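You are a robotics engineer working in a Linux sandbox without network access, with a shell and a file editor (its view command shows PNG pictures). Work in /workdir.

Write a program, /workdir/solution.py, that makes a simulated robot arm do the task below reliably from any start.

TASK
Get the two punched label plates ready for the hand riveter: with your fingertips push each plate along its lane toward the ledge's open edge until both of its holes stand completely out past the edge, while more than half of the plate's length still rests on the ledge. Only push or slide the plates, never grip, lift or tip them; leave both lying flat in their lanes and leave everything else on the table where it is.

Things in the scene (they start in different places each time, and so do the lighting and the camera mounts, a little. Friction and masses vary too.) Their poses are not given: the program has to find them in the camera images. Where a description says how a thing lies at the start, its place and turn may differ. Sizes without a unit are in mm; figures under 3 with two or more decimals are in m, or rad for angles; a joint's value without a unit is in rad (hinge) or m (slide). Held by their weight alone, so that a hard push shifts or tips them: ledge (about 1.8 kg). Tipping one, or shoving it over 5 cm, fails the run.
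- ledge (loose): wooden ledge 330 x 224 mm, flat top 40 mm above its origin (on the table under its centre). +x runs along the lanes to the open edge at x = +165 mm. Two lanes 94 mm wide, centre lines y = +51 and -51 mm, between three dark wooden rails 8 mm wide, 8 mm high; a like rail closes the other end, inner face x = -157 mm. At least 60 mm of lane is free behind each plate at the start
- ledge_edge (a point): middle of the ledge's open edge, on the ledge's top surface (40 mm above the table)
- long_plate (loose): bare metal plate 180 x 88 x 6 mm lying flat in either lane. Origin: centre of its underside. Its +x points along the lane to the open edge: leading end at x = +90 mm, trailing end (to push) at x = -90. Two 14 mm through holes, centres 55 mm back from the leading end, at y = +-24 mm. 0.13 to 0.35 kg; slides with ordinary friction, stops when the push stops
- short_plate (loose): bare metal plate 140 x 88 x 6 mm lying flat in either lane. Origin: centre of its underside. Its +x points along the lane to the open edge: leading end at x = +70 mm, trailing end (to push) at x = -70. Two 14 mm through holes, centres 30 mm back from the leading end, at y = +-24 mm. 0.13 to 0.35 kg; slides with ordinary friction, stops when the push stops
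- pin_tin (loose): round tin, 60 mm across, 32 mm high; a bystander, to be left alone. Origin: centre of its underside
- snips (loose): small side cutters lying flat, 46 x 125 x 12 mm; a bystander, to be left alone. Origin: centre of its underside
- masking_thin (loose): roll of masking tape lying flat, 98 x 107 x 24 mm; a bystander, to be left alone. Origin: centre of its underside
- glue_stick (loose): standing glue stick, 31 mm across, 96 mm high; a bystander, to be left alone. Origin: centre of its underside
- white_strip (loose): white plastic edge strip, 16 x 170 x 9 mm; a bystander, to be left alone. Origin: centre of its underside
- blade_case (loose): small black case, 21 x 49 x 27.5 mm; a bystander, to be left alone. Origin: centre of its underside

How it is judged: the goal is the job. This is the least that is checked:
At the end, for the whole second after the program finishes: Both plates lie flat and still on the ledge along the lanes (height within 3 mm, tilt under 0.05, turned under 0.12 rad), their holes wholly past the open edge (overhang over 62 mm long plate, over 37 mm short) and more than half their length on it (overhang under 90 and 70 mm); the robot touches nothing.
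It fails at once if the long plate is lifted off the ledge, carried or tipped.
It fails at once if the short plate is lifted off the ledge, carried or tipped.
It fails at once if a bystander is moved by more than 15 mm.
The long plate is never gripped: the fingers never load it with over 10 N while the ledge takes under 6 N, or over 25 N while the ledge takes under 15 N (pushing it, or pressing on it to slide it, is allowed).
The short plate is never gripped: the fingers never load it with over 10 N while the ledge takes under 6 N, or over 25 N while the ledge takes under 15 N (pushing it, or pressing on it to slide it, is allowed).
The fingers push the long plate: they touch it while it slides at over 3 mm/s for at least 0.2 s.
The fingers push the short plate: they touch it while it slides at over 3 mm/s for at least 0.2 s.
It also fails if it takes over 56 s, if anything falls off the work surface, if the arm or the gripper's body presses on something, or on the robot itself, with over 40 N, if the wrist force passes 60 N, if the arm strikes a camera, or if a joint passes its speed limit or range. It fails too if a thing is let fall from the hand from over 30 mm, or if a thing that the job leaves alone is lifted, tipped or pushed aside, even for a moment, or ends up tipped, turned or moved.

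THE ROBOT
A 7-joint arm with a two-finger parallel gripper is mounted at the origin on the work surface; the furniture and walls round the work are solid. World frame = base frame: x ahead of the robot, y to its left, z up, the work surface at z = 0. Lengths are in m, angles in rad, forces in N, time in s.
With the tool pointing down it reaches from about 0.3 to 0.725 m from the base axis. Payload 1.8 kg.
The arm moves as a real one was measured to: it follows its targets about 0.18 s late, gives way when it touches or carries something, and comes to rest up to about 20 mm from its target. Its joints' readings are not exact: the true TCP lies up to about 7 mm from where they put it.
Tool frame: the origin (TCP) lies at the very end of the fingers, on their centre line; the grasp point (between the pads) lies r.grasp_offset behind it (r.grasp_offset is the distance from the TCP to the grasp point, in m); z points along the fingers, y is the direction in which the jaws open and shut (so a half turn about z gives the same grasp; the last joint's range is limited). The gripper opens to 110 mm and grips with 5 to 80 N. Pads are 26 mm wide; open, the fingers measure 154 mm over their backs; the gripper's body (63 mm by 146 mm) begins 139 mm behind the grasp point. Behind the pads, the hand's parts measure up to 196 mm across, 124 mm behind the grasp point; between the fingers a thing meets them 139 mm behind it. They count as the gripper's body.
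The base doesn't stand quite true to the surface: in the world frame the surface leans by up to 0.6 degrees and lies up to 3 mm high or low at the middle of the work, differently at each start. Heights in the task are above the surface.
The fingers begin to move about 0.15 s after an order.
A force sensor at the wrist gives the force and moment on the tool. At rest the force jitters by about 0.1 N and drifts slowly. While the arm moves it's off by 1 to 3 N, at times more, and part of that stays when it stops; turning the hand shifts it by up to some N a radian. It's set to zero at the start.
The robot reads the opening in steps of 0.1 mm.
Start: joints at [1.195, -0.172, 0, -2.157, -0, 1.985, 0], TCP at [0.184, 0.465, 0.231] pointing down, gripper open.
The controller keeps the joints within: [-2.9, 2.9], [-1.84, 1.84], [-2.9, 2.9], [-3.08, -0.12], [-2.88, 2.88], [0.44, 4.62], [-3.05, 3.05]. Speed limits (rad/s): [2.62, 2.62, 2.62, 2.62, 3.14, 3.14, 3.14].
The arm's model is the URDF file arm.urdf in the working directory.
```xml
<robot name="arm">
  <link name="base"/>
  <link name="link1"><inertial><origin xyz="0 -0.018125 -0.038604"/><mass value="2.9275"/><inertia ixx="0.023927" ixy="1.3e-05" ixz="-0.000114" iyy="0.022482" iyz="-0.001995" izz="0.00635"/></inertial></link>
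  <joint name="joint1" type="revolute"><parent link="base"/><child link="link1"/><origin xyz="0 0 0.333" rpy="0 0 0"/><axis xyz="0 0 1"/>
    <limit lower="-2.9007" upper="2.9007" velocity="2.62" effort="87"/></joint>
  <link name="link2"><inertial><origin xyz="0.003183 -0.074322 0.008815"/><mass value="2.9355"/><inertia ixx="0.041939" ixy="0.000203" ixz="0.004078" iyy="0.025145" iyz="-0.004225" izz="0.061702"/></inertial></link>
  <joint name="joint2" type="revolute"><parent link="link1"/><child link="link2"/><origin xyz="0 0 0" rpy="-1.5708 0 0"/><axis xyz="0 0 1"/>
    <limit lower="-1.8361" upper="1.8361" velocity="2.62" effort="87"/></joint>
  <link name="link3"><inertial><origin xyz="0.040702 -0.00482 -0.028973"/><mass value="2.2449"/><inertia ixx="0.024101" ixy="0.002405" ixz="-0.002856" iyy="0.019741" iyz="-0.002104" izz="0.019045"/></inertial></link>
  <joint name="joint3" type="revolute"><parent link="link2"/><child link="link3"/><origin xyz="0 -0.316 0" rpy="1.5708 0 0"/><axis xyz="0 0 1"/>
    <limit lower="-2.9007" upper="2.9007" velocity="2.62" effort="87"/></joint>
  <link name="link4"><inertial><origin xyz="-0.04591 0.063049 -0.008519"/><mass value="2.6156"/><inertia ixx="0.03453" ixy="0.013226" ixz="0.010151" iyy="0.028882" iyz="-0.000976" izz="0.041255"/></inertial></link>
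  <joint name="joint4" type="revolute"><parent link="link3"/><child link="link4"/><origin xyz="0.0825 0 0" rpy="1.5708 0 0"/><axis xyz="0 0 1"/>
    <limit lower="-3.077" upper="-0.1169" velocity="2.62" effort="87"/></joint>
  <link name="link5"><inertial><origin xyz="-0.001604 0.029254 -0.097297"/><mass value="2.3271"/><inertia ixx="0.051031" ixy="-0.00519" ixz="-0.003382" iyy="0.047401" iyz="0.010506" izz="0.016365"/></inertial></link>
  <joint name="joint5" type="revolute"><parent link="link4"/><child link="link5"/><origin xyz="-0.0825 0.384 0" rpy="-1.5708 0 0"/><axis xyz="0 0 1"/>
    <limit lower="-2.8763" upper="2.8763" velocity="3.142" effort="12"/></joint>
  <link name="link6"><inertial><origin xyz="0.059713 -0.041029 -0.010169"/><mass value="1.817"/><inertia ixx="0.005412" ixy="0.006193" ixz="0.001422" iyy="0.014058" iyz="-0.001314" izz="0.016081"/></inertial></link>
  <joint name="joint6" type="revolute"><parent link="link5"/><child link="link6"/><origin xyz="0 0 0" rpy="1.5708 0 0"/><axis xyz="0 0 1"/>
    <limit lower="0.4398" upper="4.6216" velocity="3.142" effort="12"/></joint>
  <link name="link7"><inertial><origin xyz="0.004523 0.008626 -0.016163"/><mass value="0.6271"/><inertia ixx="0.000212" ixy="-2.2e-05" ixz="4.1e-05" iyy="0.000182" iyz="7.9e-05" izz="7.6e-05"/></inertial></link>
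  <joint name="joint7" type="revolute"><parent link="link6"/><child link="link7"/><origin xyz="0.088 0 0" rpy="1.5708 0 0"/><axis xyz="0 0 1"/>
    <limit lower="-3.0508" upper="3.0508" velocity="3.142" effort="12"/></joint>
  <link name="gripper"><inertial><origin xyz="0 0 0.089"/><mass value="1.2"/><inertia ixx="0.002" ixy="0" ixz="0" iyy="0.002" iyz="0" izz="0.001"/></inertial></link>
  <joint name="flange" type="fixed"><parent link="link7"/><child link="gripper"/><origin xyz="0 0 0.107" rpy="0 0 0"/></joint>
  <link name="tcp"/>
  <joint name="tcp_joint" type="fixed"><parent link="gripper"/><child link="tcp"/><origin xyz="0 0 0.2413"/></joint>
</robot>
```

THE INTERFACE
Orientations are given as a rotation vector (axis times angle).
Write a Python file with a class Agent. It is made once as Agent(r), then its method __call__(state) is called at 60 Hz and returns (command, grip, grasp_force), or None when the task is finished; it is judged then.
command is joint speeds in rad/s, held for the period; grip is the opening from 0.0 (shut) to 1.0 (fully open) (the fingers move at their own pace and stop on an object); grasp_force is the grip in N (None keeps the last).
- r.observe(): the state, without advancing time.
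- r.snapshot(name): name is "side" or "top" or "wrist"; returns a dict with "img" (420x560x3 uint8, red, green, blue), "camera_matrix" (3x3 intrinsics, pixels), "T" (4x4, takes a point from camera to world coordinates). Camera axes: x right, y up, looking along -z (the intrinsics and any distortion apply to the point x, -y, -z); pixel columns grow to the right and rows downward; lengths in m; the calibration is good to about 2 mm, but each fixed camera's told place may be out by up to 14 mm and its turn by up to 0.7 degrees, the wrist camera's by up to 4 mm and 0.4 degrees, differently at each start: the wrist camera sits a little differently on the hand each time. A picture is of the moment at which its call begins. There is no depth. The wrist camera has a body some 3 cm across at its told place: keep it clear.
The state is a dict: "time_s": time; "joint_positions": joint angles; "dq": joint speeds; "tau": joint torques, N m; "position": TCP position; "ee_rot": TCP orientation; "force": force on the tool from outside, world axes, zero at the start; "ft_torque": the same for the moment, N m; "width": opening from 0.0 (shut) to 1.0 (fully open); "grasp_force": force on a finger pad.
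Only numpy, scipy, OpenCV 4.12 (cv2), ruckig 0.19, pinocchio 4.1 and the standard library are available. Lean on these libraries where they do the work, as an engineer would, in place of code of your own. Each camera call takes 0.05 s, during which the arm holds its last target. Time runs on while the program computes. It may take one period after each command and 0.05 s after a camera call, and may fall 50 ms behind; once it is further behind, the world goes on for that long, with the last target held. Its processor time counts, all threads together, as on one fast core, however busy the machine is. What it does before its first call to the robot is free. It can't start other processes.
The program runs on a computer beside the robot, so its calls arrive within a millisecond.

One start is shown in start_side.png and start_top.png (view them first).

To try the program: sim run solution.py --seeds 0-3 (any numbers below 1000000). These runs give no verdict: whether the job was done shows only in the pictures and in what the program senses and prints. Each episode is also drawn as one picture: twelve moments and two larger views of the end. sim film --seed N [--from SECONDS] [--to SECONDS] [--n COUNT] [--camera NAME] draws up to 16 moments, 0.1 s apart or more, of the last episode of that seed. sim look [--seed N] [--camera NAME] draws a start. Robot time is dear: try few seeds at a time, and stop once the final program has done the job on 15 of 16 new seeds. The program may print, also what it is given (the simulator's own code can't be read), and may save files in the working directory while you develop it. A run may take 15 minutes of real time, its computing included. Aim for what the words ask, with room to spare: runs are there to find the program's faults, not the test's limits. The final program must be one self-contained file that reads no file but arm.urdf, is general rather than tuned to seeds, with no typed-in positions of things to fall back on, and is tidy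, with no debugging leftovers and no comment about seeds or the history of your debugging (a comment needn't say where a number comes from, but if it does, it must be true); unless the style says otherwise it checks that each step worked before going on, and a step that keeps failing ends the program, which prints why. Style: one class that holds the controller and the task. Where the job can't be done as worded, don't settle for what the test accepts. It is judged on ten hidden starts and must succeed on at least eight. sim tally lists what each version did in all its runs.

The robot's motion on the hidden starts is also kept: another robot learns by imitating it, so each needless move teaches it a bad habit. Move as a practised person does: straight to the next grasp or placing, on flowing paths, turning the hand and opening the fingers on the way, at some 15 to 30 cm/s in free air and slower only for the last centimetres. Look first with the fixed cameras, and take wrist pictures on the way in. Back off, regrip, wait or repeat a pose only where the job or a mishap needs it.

View /workdir/start_side.png

View /workdir/start_top.png

```bash
cd /workdir; ls -la; sim --help; cat arm.urdf | head -50; python -V; nproc
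```

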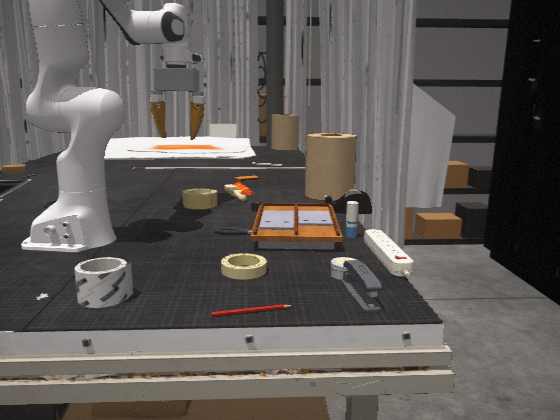

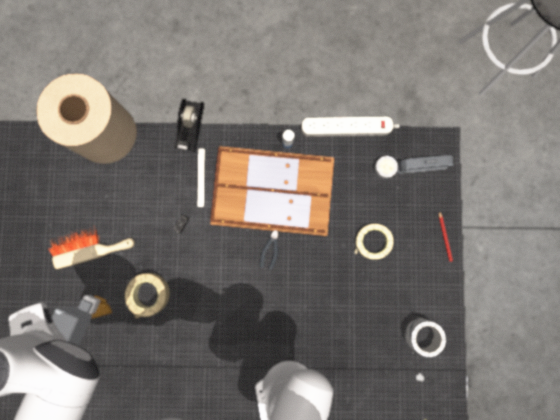

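```text
total 720
drwxr-xr-x  3 agent agent   4096 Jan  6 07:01 .
drwxr-xr-x 23 root  root    4096 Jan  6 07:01 ..
-rw-r--r--  1 agent agent   3548 Jan  1  1970 arm.urdf
drwxr-xr-x  2 agent agent   4096 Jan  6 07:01 pics
-rw-r--r--  1 agent agent 375452 Jan  1  1970 start_side.png
-rw-r--r--  1 agent agent 343498 Jan  1  1970 start_top.png
usage: sim [-h] {run,look,film,tally} ...

positional arguments:
  {run,look,film,tally}

options:
  -h, --help            show this help message and exit
<robot name="arm">
  <link name="base"/>
  <link name="link1"><inertial><origin xyz="0 -0.018125 -0.038604"/><mass value="2.9275"/><inertia ixx="0.023927" ixy="1.3e-05" ixz="-0.000114" iyy="0.022482" iyz="-0.001995" izz="0.00635"/></inertial></link>
  <joint name="joint1" type="revolute"><parent link="base"/><child link="link1"/><origin xyz="0 0 0.333" rpy="0 0 0"/><axis xyz="0 0 1"/>
    <limit lower="-2.9007" upper="2.9007" velocity="2.62" effort="87"/></joint>
  <link name="link2"><inertial><origin xyz="0.003183 -0.074322 0.008815"/><mass value="2.9355"/><inertia ixx="0.041939" ixy="0.000203" ixz="0.004078" iyy="0.025145" iyz="-0.004225" izz="0.061702"/></inertial></link>
  <joint name="joint2" type="revolute"><parent link="link1"/><child link="link2"/><origin xyz="0 0 0" rpy="-1.5708 0 0"/><axis xyz="0 0 1"/>
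    <limit lower="-1.8361" upper="1.8361" velocity="2.62" effort="87"/></joint>
  <link name="link3"><inertial><origin xyz="0.040702 -0.00482 -0.028973"/><mass value="2.2449"/><inertia ixx="0.024101" ixy="0.002405" ixz="-0.002856" iyy="0.019741" iyz="-0.002104" izz="0.019045"/></inertial></link>
  <joint name="joint3" type="revolute"><parent link="link2"/><child link="link3"/><origin xyz="0 -0.316 0" rpy="1.5708 0 0"/><axis xyz="0 0 1"/>
    <limit lower="-2.9007" upper="2.9007" velocity="2.62" effort="87"/></joint>
  <link name="link4"><inertial><origin xyz="-0.04591 0.063049 -0.008519"/><mass value="2.6156"/><inertia ixx="0.03453" ixy="0.013226" ixz="0.010151" iyy="0.028882" iyz="-0.000976" izz="0.041255"/></inertial></link>
  <joint name="joint4" type="revolute"><parent link="link3"/><child link="link4"/><origin xyz="0.0825 0 0" rpy="1.5708 0 0"/><axis xyz="0 0 1"/>
    <limit lower="-3.077" upper="-0.1169" velocity="2.62" effort="87"/></joint>
  <link name="link5"><inertial><origin xyz="-0.001604 0.029254 -0.097297"/><mass value="2.3271"/><inertia ixx="0.051031" ixy="-0.00519" ixz="-0.003382" iyy="0.047401" iyz="0.010506" izz="0.016365"/></inertial></link>
  <joint name="joint5" type="revolute"><parent link="link4"/><child link="link5"/><origin xyz="-0.0825 0.384 0" rpy="-1.5708 0 0"/><axis xyz="0 0 1"/>
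    <limit lower="-2.8763" upper="2.8763" velocity="3.142" effort="12"/></joint>
  <link name="link6"><inertial><origin xyz="0.059713 -0.041029 -0.010169"/><mass value="1.817"/><inertia ixx="0.005412" ixy="0.006193" ixz="0.001422" iyy="0.014058" iyz="-0.001314" izz="0.016081"/></inertial></link>
  <joint name="joint6" type="revolute"><parent link="link5"/><child link="link6"/><origin xyz="0 0 0" rpy="1.5708 0 0"/><axis xyz="0 0 1"/>
    <limit lower="0.4398" upper="4.6216" velocity="3.142" effort="12"/></joint>
  <link name="link7"><inertial><origin xyz="0.004523 0.008626 -0.016163"/><mass value="0.6271"/><inertia ixx="0.000212" ixy="-2.2e-05" ixz="4.1e-05" iyy="0.000182" iyz="7.9e-05" izz="7.6e-05"/></inertial></link>
  <joint name="joint7" type="revolute"><parent link="link6"/><child link="link7"/><origin xyz="0.088 0 0" rpy="1.5708 0 0"/><axis xyz="0 0 1"/>
    <limit lower="-3.0508" upper="3.0508" velocity="3.142" effort="12"/></joint>
  <link name="gripper"><inertial><origin xyz="0 0 0.089"/><mass value="1.2"/><inertia ixx="0.002" ixy="0" ixz="0" iyy="0.002" iyz="0" izz="0.001"/></inertial></link>
  <joint name="flange" type="fixed"><parent link="link7"/><child link="gripper"/><origin xyz="0 0 0.107" rpy="0 0 0"/></joint>
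  <link name="tcp"/>
  <joint name="tcp_joint" type="fixed"><parent link="gripper"/><child link="tcp"/><origin xyz="0 0 0.2413"/></joint>
</robot>Python 3.13.15
4
```

```bash
cd /workdir; for c in run look film tally; do sim $c --help; done; ls pics; python -c "import matplotlib; print(matplotlib.__version__)"; pip list 2>/dev/null
```

```bash
cd /workdir; for s in 1 2 3 4 5 6; do sim look --seed $s --camera top; done; sim look --seed 1 --camera wrist; ls pics
```

```text
usage: sim run [-h] [--seeds SEEDS] [--film] program

positional arguments:
  program

options:
  -h, --help     show this help message and exit
  --seeds SEEDS
  --film
usage: sim look [-h] [--seed SEED] [--camera CAMERA]

options:
  -h, --help       show this help message and exit
  --seed SEED
  --camera CAMERA
usage: sim film [-h] [--seed SEED] [--from START] [--to STOP] [--n N]
                [--camera CAMERA]

options:
  -h, --help       show this help message and exit
  --seed SEED
  --from START
  --to STOP
  --n N
  --camera CAMERA
usage: sim tally [-h] [program]

positional arguments:
  program

options:
  -h, --help  show this help message and exit
Traceback (most recent call last):
  File "<string>", line 1, in <module>
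    import matplotlib; print(matplotlib.__version__)
    ^^^^^^^^^^^^^^^^^
ModuleNotFoundError: No module named 'matplotlib'
```

```text
picture: /workdir/pics/look_1.png
picture: /workdir/pics/look_2.png
picture: /workdir/pics/look_3.png
picture: /workdir/pics/look_4.png
picture: /workdir/pics/look_5.png
picture: /workdir/pics/look_6.png
picture: /workdir/pics/look_7.png
look_1.png
look_2.png
look_3.png
look_4.png
look_5.png
look_6.png
look_7.png
```

```bash
cd /workdir; python -c "
import cv2,numpy as np
I=[cv2.imread(f'pics/look_{i}.png') for i in range(1,8)]
print([i.shape for i in I])
cv2.imwrite('m.png',np.vstack([np.hstack(I[:3]),np.hstack(I[3:6])]))"
```

View /workdir/m.png

View /workdir/pics/look_7.png

```text
[(420, 560, 3), (420, 560, 3), (420, 560, 3), (420, 560, 3), (420, 560, 3), (420, 560, 3), (420, 560, 3)]
```

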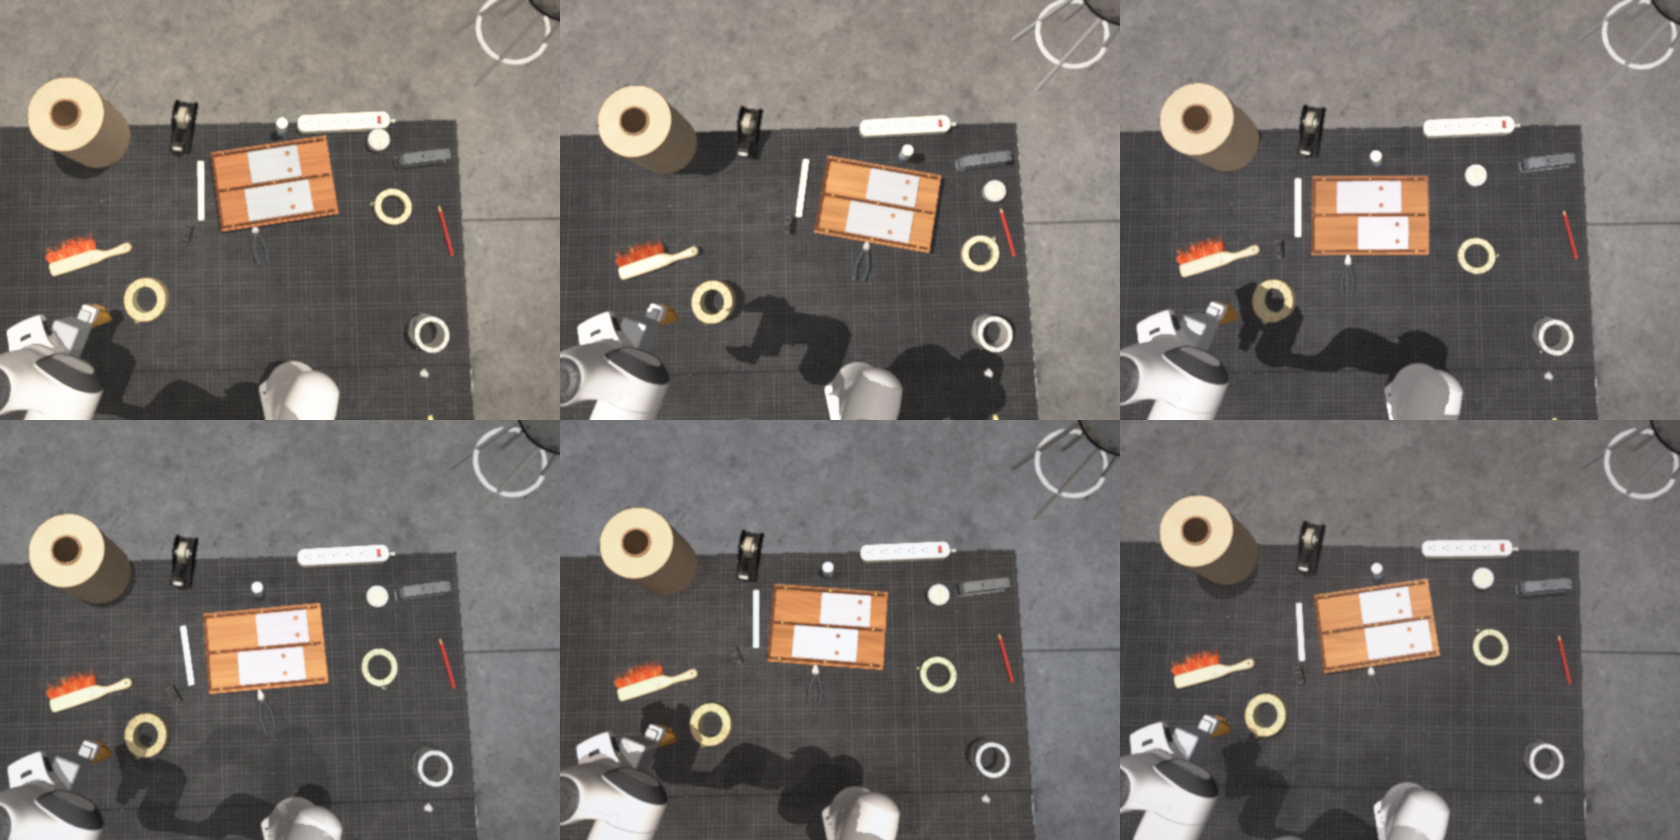

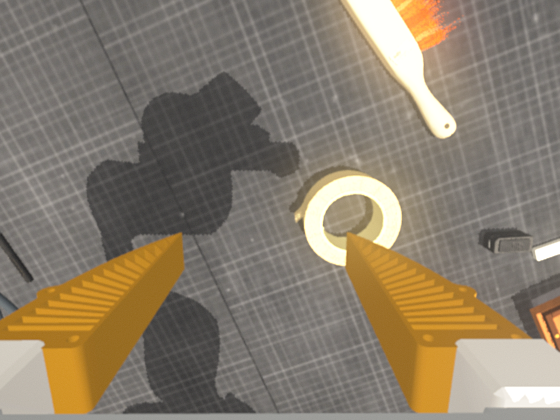

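```bash
cd /workdir; mkdir -p data; cat > probe.py <<'E'
import numpy as np, pickle, os, time
class Agent:
    def __init__(s,r): s.r=r
    def __call__(s,st):
        d={n:s.r.snapshot(n) for n in ("top","side","wrist")}
        d['st']=st
        n=len([f for f in os.listdir('data') if f.startswith('p')])
        pickle.dump(d,open(f'data/p{time.time_ns()}.pkl','wb'))
        np.set_printoptions(precision=4,suppress=True)
        print(s.r.grasp_offset,[a for a in dir(s.r) if a[0]!='_'],st)
        for n in ("top","side","wrist"): print(n,{k:v for k,v in d[n].items() if k!='img'})
        return None
E
time sim run probe.py --seeds 0-1; ls data pics
```

```text
seed 0: ran (1.45 s)
  peaks (forces smoothed over 0.04 s; joint_speed as a share of its limit): {'wrist_N': 0.06, 'joint_speed': 0.0}
  printed:
    0.0189 ['Unreachable', 'grasp_offset', 'observe', 'snapshot'] {'time_s': 0.0, 'joint_positions': array([ 1.195 , -0.1633,  0.    , -2.1561,  0.    ,  1.9854,  0.    ]), 'dq': array([-0.0011, -0.0002, -0.0008, -0.0004,  0.0001,  0.0018,  0.0005]), 'tau': array([ -0.0868, -28.5238,  -0.2171,  25.7531,   0.7435,   2.7981,
            -0.0307]), 'position': array([0.1834, 0.4647, 0.2273]), 'ee_rot': array([ 2.5939,  1.7651, -0.0095]), 'force': array([0., 0., 0.]), 'ft_torque': array([-0.0021, -0.0014, -0.0032]), 'grasp_force': 0.0, 'width': 1.000289592760181}
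    top {'camera_matrix': array([[474.4635,   0.    , 275.1167],
           [  0.    , 474.4635, 206.9715],
           [  0.    ,   0.    ,   1.    ]]), 'T': array([[-0.003 ,  0.9929, -0.1192,  0.3739],
           [-1.    , -0.0035, -0.0039,  0.0589],
           [-0.0043,  0.1192,  0.9929,  1.3673],
           [ 0.    ,  0.    ,  0.    ,  1.    ]])}
    side {'camera_matrix': array([[493.2394,   0.    , 277.7939],
           [  0.    , 493.2394, 216.5292],
           [  0.    ,   0.    ,   1.    ]]), 'T': array([[ 0.9962,  0.046 , -0.0742,  0.4111],
           [-0.0824,  0.2155, -0.973 , -1.2349],
           [-0.0288,  0.9754,  0.2185,  0.3477],
           [ 0.    ,  0.    ,  0.    ,  1.    ]])}
    wrist {'camera_matrix': array([[345.1848,   0.    , 278.327 ],
           [  0.    , 345.1848, 210.8253],
           [  0.    ,   0.    ,   1.    ]]), 'T': array([[ 0.9301,  0.3554,  0.0923,  0.22  ],
           [-0.3672,  0.9003,  0.2338,  0.5385],
           [ 0.    , -0.2513,  0.9679,  0.4477],
           [ 0.    ,  0.    ,  0.    ,  1.    ]])}
seed 1: ran (1.45 s)
  peaks (forces smoothed over 0.04 s; joint_speed as a share of its limit): {'wrist_N': 0.05, 'joint_speed': 0.0}
  printed:
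    0.0189 ['Unreachable', 'grasp_offset', 'observe', 'snapshot'] {'time_s': 0.0, 'joint_positions': array([ 1.195 , -0.1633,  0.    , -2.1561,  0.    ,  1.9855, -0.    ]), 'dq': array([-0.0007, -0.0001,  0.001 ,  0.0007,  0.0008, -0.    ,  0.0005]), 'tau': array([ -0.2331, -28.2465,  -0.379 ,  25.8455,   0.7623,   2.8361,
            -0.0314]), 'position': array([0.1834, 0.4647, 0.2273]), 'ee_rot': array([ 2.5939,  1.7651, -0.0095]), 'force': array([0., 0., 0.]), 'ft_torque': array([ 0.0031, -0.0072,  0.0021]), 'grasp_force': 0.0, 'width': 1.000289592760181}
    top {'camera_matrix': array([[474.4635,   0.    , 275.1167],
           [  0.    , 474.4635, 206.9715],
           [  0.    ,   0.    ,   1.    ]]), 'T': array([[-0.0189,  0.996 , -0.0874,  0.3747],
           [-0.9998, -0.0189,  0.0019,  0.0595],
           [ 0.0002,  0.0874,  0.9962,  1.3548],
           [ 0.    ,  0.    ,  0.    ,  1.    ]])}
    side {'camera_matrix': array([[493.2394,   0.    , 277.7939],
           [  0.    , 493.2394, 216.5292],
           [  0.    ,   0.    ,   1.    ]]), 'T': array([[ 0.9972,  0.0399, -0.0631,  0.432 ],
           [-0.0713,  0.2596, -0.9631, -1.2286],
           [-0.0221,  0.9649,  0.2617,  0.3776],
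           [ 0.    ,  0.    ,  0.    ,  1.    ]])}
    wrist {'camera_matrix': array([[345.1848,   0.    , 278.327 ],
           [  0.    , 345.1848, 210.8253],
           [  0.    ,   0.    ,   1.    ]]), 'T': array([[ 0.9301,  0.3554,  0.0923,  0.22  ],
           [-0.3672,  0.9003,  0.2338,  0.5385],
           [ 0.    , -0.2513,  0.9679,  0.4477],
           [ 0.    ,  0.    ,  0.    ,  1.    ]])}
2 run
data:
p1799218956516726620.pkl
p1799218957338920605.pkl

pics:
look_1.png
look_2.png
look_3.png
look_4.png
look_5.png
look_6.png
look_7.png

real	0m4.309s
user	0m0.036s
sys	0m0.000s
```

```bash
cd /workdir; python -c "
import cv2,numpy as np
I=[cv2.imread(f'pics/look_{i}.png')[120:280,180:400] for i in range(1,7)]
I=[cv2.resize(i,None,fx=3,fy=3,interpolation=cv2.INTER_CUBIC) for i in I]
cv2.imwrite('m.png',np.vstack([np.hstack(I[:3]),np.hstack(I[3:6])]))
import pickle,glob
from scipy.spatial.transform import Rotation as R
d=pickle.load(open(sorted(glob.glob('data/p*'))[0],'rb'))
T=np.eye(4);T[:3,:3]=R.from_rotvec(d['st']['ee_rot']).as_matrix();T[:3,3]=d['st']['position']
np.set_printoptions(precision=4,suppress=True);print(T);print(np.linalg.inv(T)@d['wrist']['T'])
"
```

View /workdir/m.png

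```text
[[ 0.367   0.9302 -0.0027  0.1834]
 [ 0.9302 -0.367  -0.0068  0.4647]
 [-0.0073 -0.     -1.      0.2273]
 [ 0.      0.      0.      1.    ]]
[[-0.0002  0.9697  0.2443  0.0804]
 [ 1.      0.0002  0.      0.007 ]
 [-0.      0.2443 -0.9697 -0.221 ]
 [ 0.      0.      0.      1.    ]]
```

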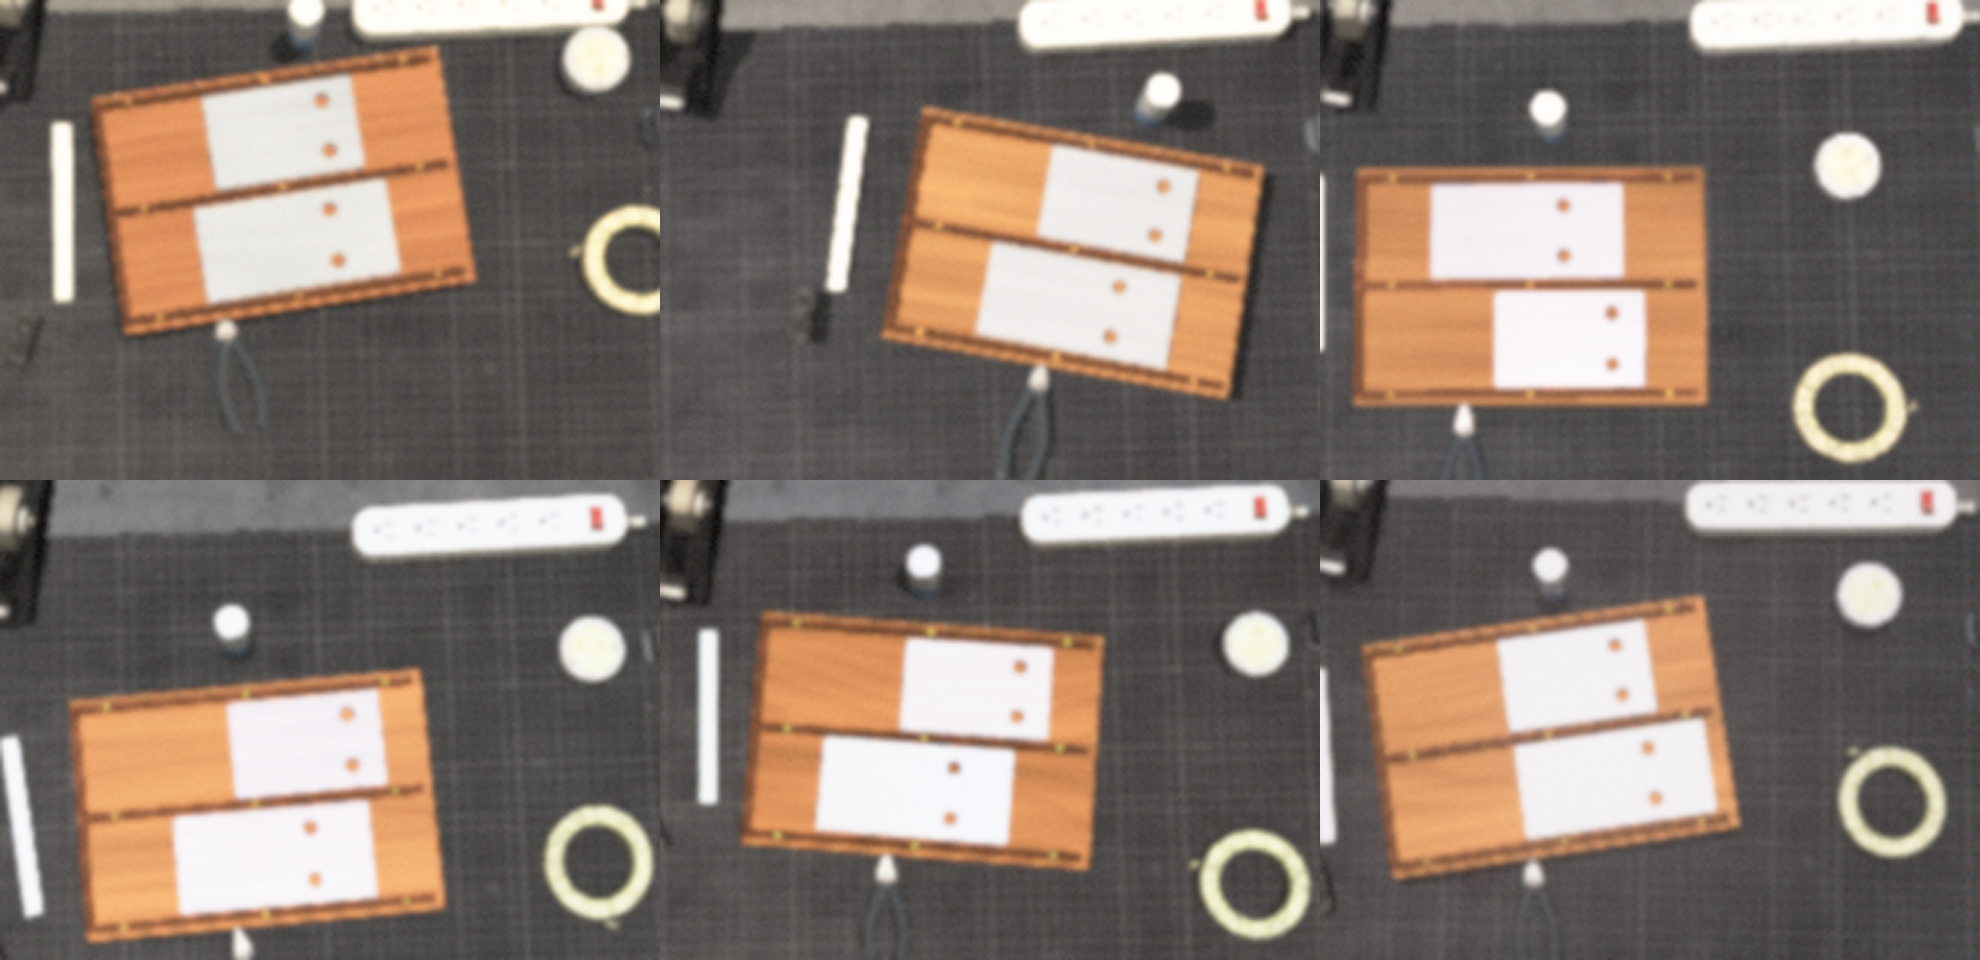

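```bash
cd /workdir; cat > probe2.py <<'E'
import numpy as np, pickle, time, cv2, pinocchio as pin
DT=1/60
def hom(shot,pose,z):
    x,y,a=pose;c,s=np.cos(a),np.sin(a)
    P=shot['camera_matrix']@np.diag([1,-1,-1.])@np.linalg.inv(shot['T'])[:3]
    return P@np.array([[c,-s,x],[s,c,y],[0,0,z],[0,0,1]])
def detect(shot):
    hsv=cv2.cvtColor(shot['img'],cv2.COLOR_RGB2HSV)
    m=cv2.inRange(hsv,(3,80,60),(22,255,255))
    m=cv2.morphologyEx(m,cv2.MORPH_CLOSE,np.ones((3,3),np.uint8))
    Hi=np.linalg.inv(hom(shot,(0,0,0),.04));best=(9,)
    for c in cv2.findContours(m,cv2.RETR_EXTERNAL,cv2.CHAIN_APPROX_SIMPLE)[0]:
        (x,y),(w,h),a=cv2.minAreaRect(cv2.perspectiveTransform(c.astype(np.float32),Hi))
        a=np.radians(a)
        if w<h:w,h,a=h,w,a+np.pi/2
        e=abs(w-.33)+abs(h-.224)
        if e<best[0]:best=(e,x,y,a,w,h)
    print(best)
    _,x,y,a,_,_=best
    a=(a%np.pi)-np.pi
    S=np.array([[.001,0,-.165],[0,.001,-.112],[0,0,1]])
    o=cv2.warpPerspective(hsv,hom(shot,(x,y,a),.046)@S,(330,224),flags=cv2.WARP_INVERSE_MAP|cv2.INTER_LINEAR)
    pl=[]
    for ly in(-51,51):
        p=(o[112+ly-12:112+ly+12,:,1].mean(0)<60)&(o[112+ly-12:112+ly+12,:,2].mean(0)>120)
        i=np.flatnonzero(p);L=.18 if len(i)>160 else .14
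        pl.append((ly/1e3,L,np.median(i)/1e3-.165-L/2))
    return (x,y,a),pl
class Agent:
    def __init__(s,r):
        s.r=r;s.m=pin.buildModelFromUrdf('arm.urdf');s.d=s.m.createData();s.f=s.m.getFrameId('tcp')
        s.g=s.task();s.log=[];s.shots=[];s.grip=1.;s.tag=''
    def ik(s,q,p,yaw):
        c,n=np.cos(yaw),np.sin(yaw);R=np.array([[c,n,0],[n,-c,0],[0,0,-1]]);q=q.copy()
        for _ in range(3):
            J=pin.computeFrameJacobian(s.m,s.d,q,s.f,pin.LOCAL_WORLD_ALIGNED);pin.framesForwardKinematics(s.m,s.d,q);M=s.d.oMf[s.f]
            e=np.r_[p-M.translation,pin.log3(R@M.rotation.T)];k=[0,1,3,4,5,6]
            q[k]+=np.linalg.solve(J[:,k],e)
        return q
    def snap(s,n='wrist'):
        st=s.r.observe();d=s.r.snapshot(n);d['st']=st;d['n']=n;d['tag']=s.tag;s.shots.append(d);return d
    def step(s,p,yaw,ki=0):
        s.p=np.array(p);s.yaw=yaw
        s.qr=s.ik(s.qr,s.p,yaw);s.hist.append(s.qr)
        s.off+=ki*DT*(s.hist[max(0,len(s.hist)-12)]-s.st['joint_positions'])
        v=np.clip((s.qr+s.off-s.qc)/DT,-2,2);s.qc=s.qc+v*DT
        s.log.append(dict(s.st,qr=s.qr,qc=s.qc,p=s.p,tag=s.tag,v=v));return v
    def move(s,p,yaw,T,ki=0,snaps=()):
        p0,y0=s.p.copy(),s.yaw;n=int(T*60)
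        for i in range(1,n+1):
            u=i/n;u=u**3*(10-15*u+6*u*u)
            if i in [int(k*n) for k in snaps]:s.snap()
            yield s.step(p0+u*(p-p0),y0+u*(yaw-y0),ki)
    def task(s):
        s.qr=s.st['joint_positions'].copy();s.qc=s.qr.copy();s.off=np.zeros(7);s.hist=[];s.p=s.st['position'].copy();s.yaw=s.qr[0]
        (x,y,a),pl=detect(s.snap('top'));print(x,y,a,pl);s.snap('wrist')
        W=lambda u,v,z:np.array([x+np.cos(a)*u-np.sin(a)*v,y+np.sin(a)*u+np.cos(a)*v,z])
        ly,L,xt=pl[0];s.grip=.3;s.tag='fly'
        xs=(xt-.157)/2
        yield from s.move(W(xs,ly,.11),a,2.6,0,(.5,.6,.7,.85))
        s.tag='hold0';yield from s.move(s.p,a,.7,0,(1,))
        s.tag='hold1';yield from s.move(s.p,a,1.5,2,(1,))
        s.tag='down';yield from s.move(W(xs,ly,.062),a,1,2)
        yield from s.move(s.p,a,.4,2,(1,))
        s.tag='touch';f0=s.st['force'][2]
        while s.st['force'][2]-f0<3 and s.p[2]>.02: yield s.step(s.p-[0,0,.015*DT],a,2)
        zc=s.st['position'][2];print('touch',zc,s.p)
        s.tag='lift';yield from s.move(np.r_[s.p[:2],zc+.003],a,.3,2)
        yield from s.move(s.p,a,.7,2,(1,))
        s.tag='push';yield from s.move(W(.165-L+(.076 if L>.16 else .053)-.02,ly,zc+.003),a,3,2,(.3,.5,.7))
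        yield from s.move(s.p,a,1,2,(1,));s.snap('side');s.snap('top')
        s.tag='up';yield from s.move(s.p+[0,.01,.04],a,1,2,(1,))
    def __call__(s,st):
        s.st=st;v=next(s.g,None)
        if v is None:
            pickle.dump((s.log,s.shots),open('data/run.pkl','wb'));return None
        return v,s.grip,20
E
time sim run probe2.py --seeds 1
```

```text
seed 1: ran (16.05 s)
  peaks (forces smoothed over 0.04 s; joint_speed as a share of its limit): {'wrist_N': 7.59, 'joint_speed': 0.38}
  printed:
    (0.01143251872062681, 0.5584238767623901, 0.06019214540719986, np.float64(1.7023336896503556), 0.33490970730781555, 0.23052281141281128)
    0.5584238767623901 0.06019214540719986 -1.4392589639394375 [(-0.051, 0.18, np.float64(-0.08399999999999999)), (0.051, 0.14, np.float64(-0.061000000000000026))]
    touch 0.04201547783926189 [0.49205986 0.17296212 0.0365    ]
seed 1 drawn, picture: /workdir/pics/film_3_1.png
1 run

real	0m27.052s
user	0m0.015s
sys	0m0.018s
```

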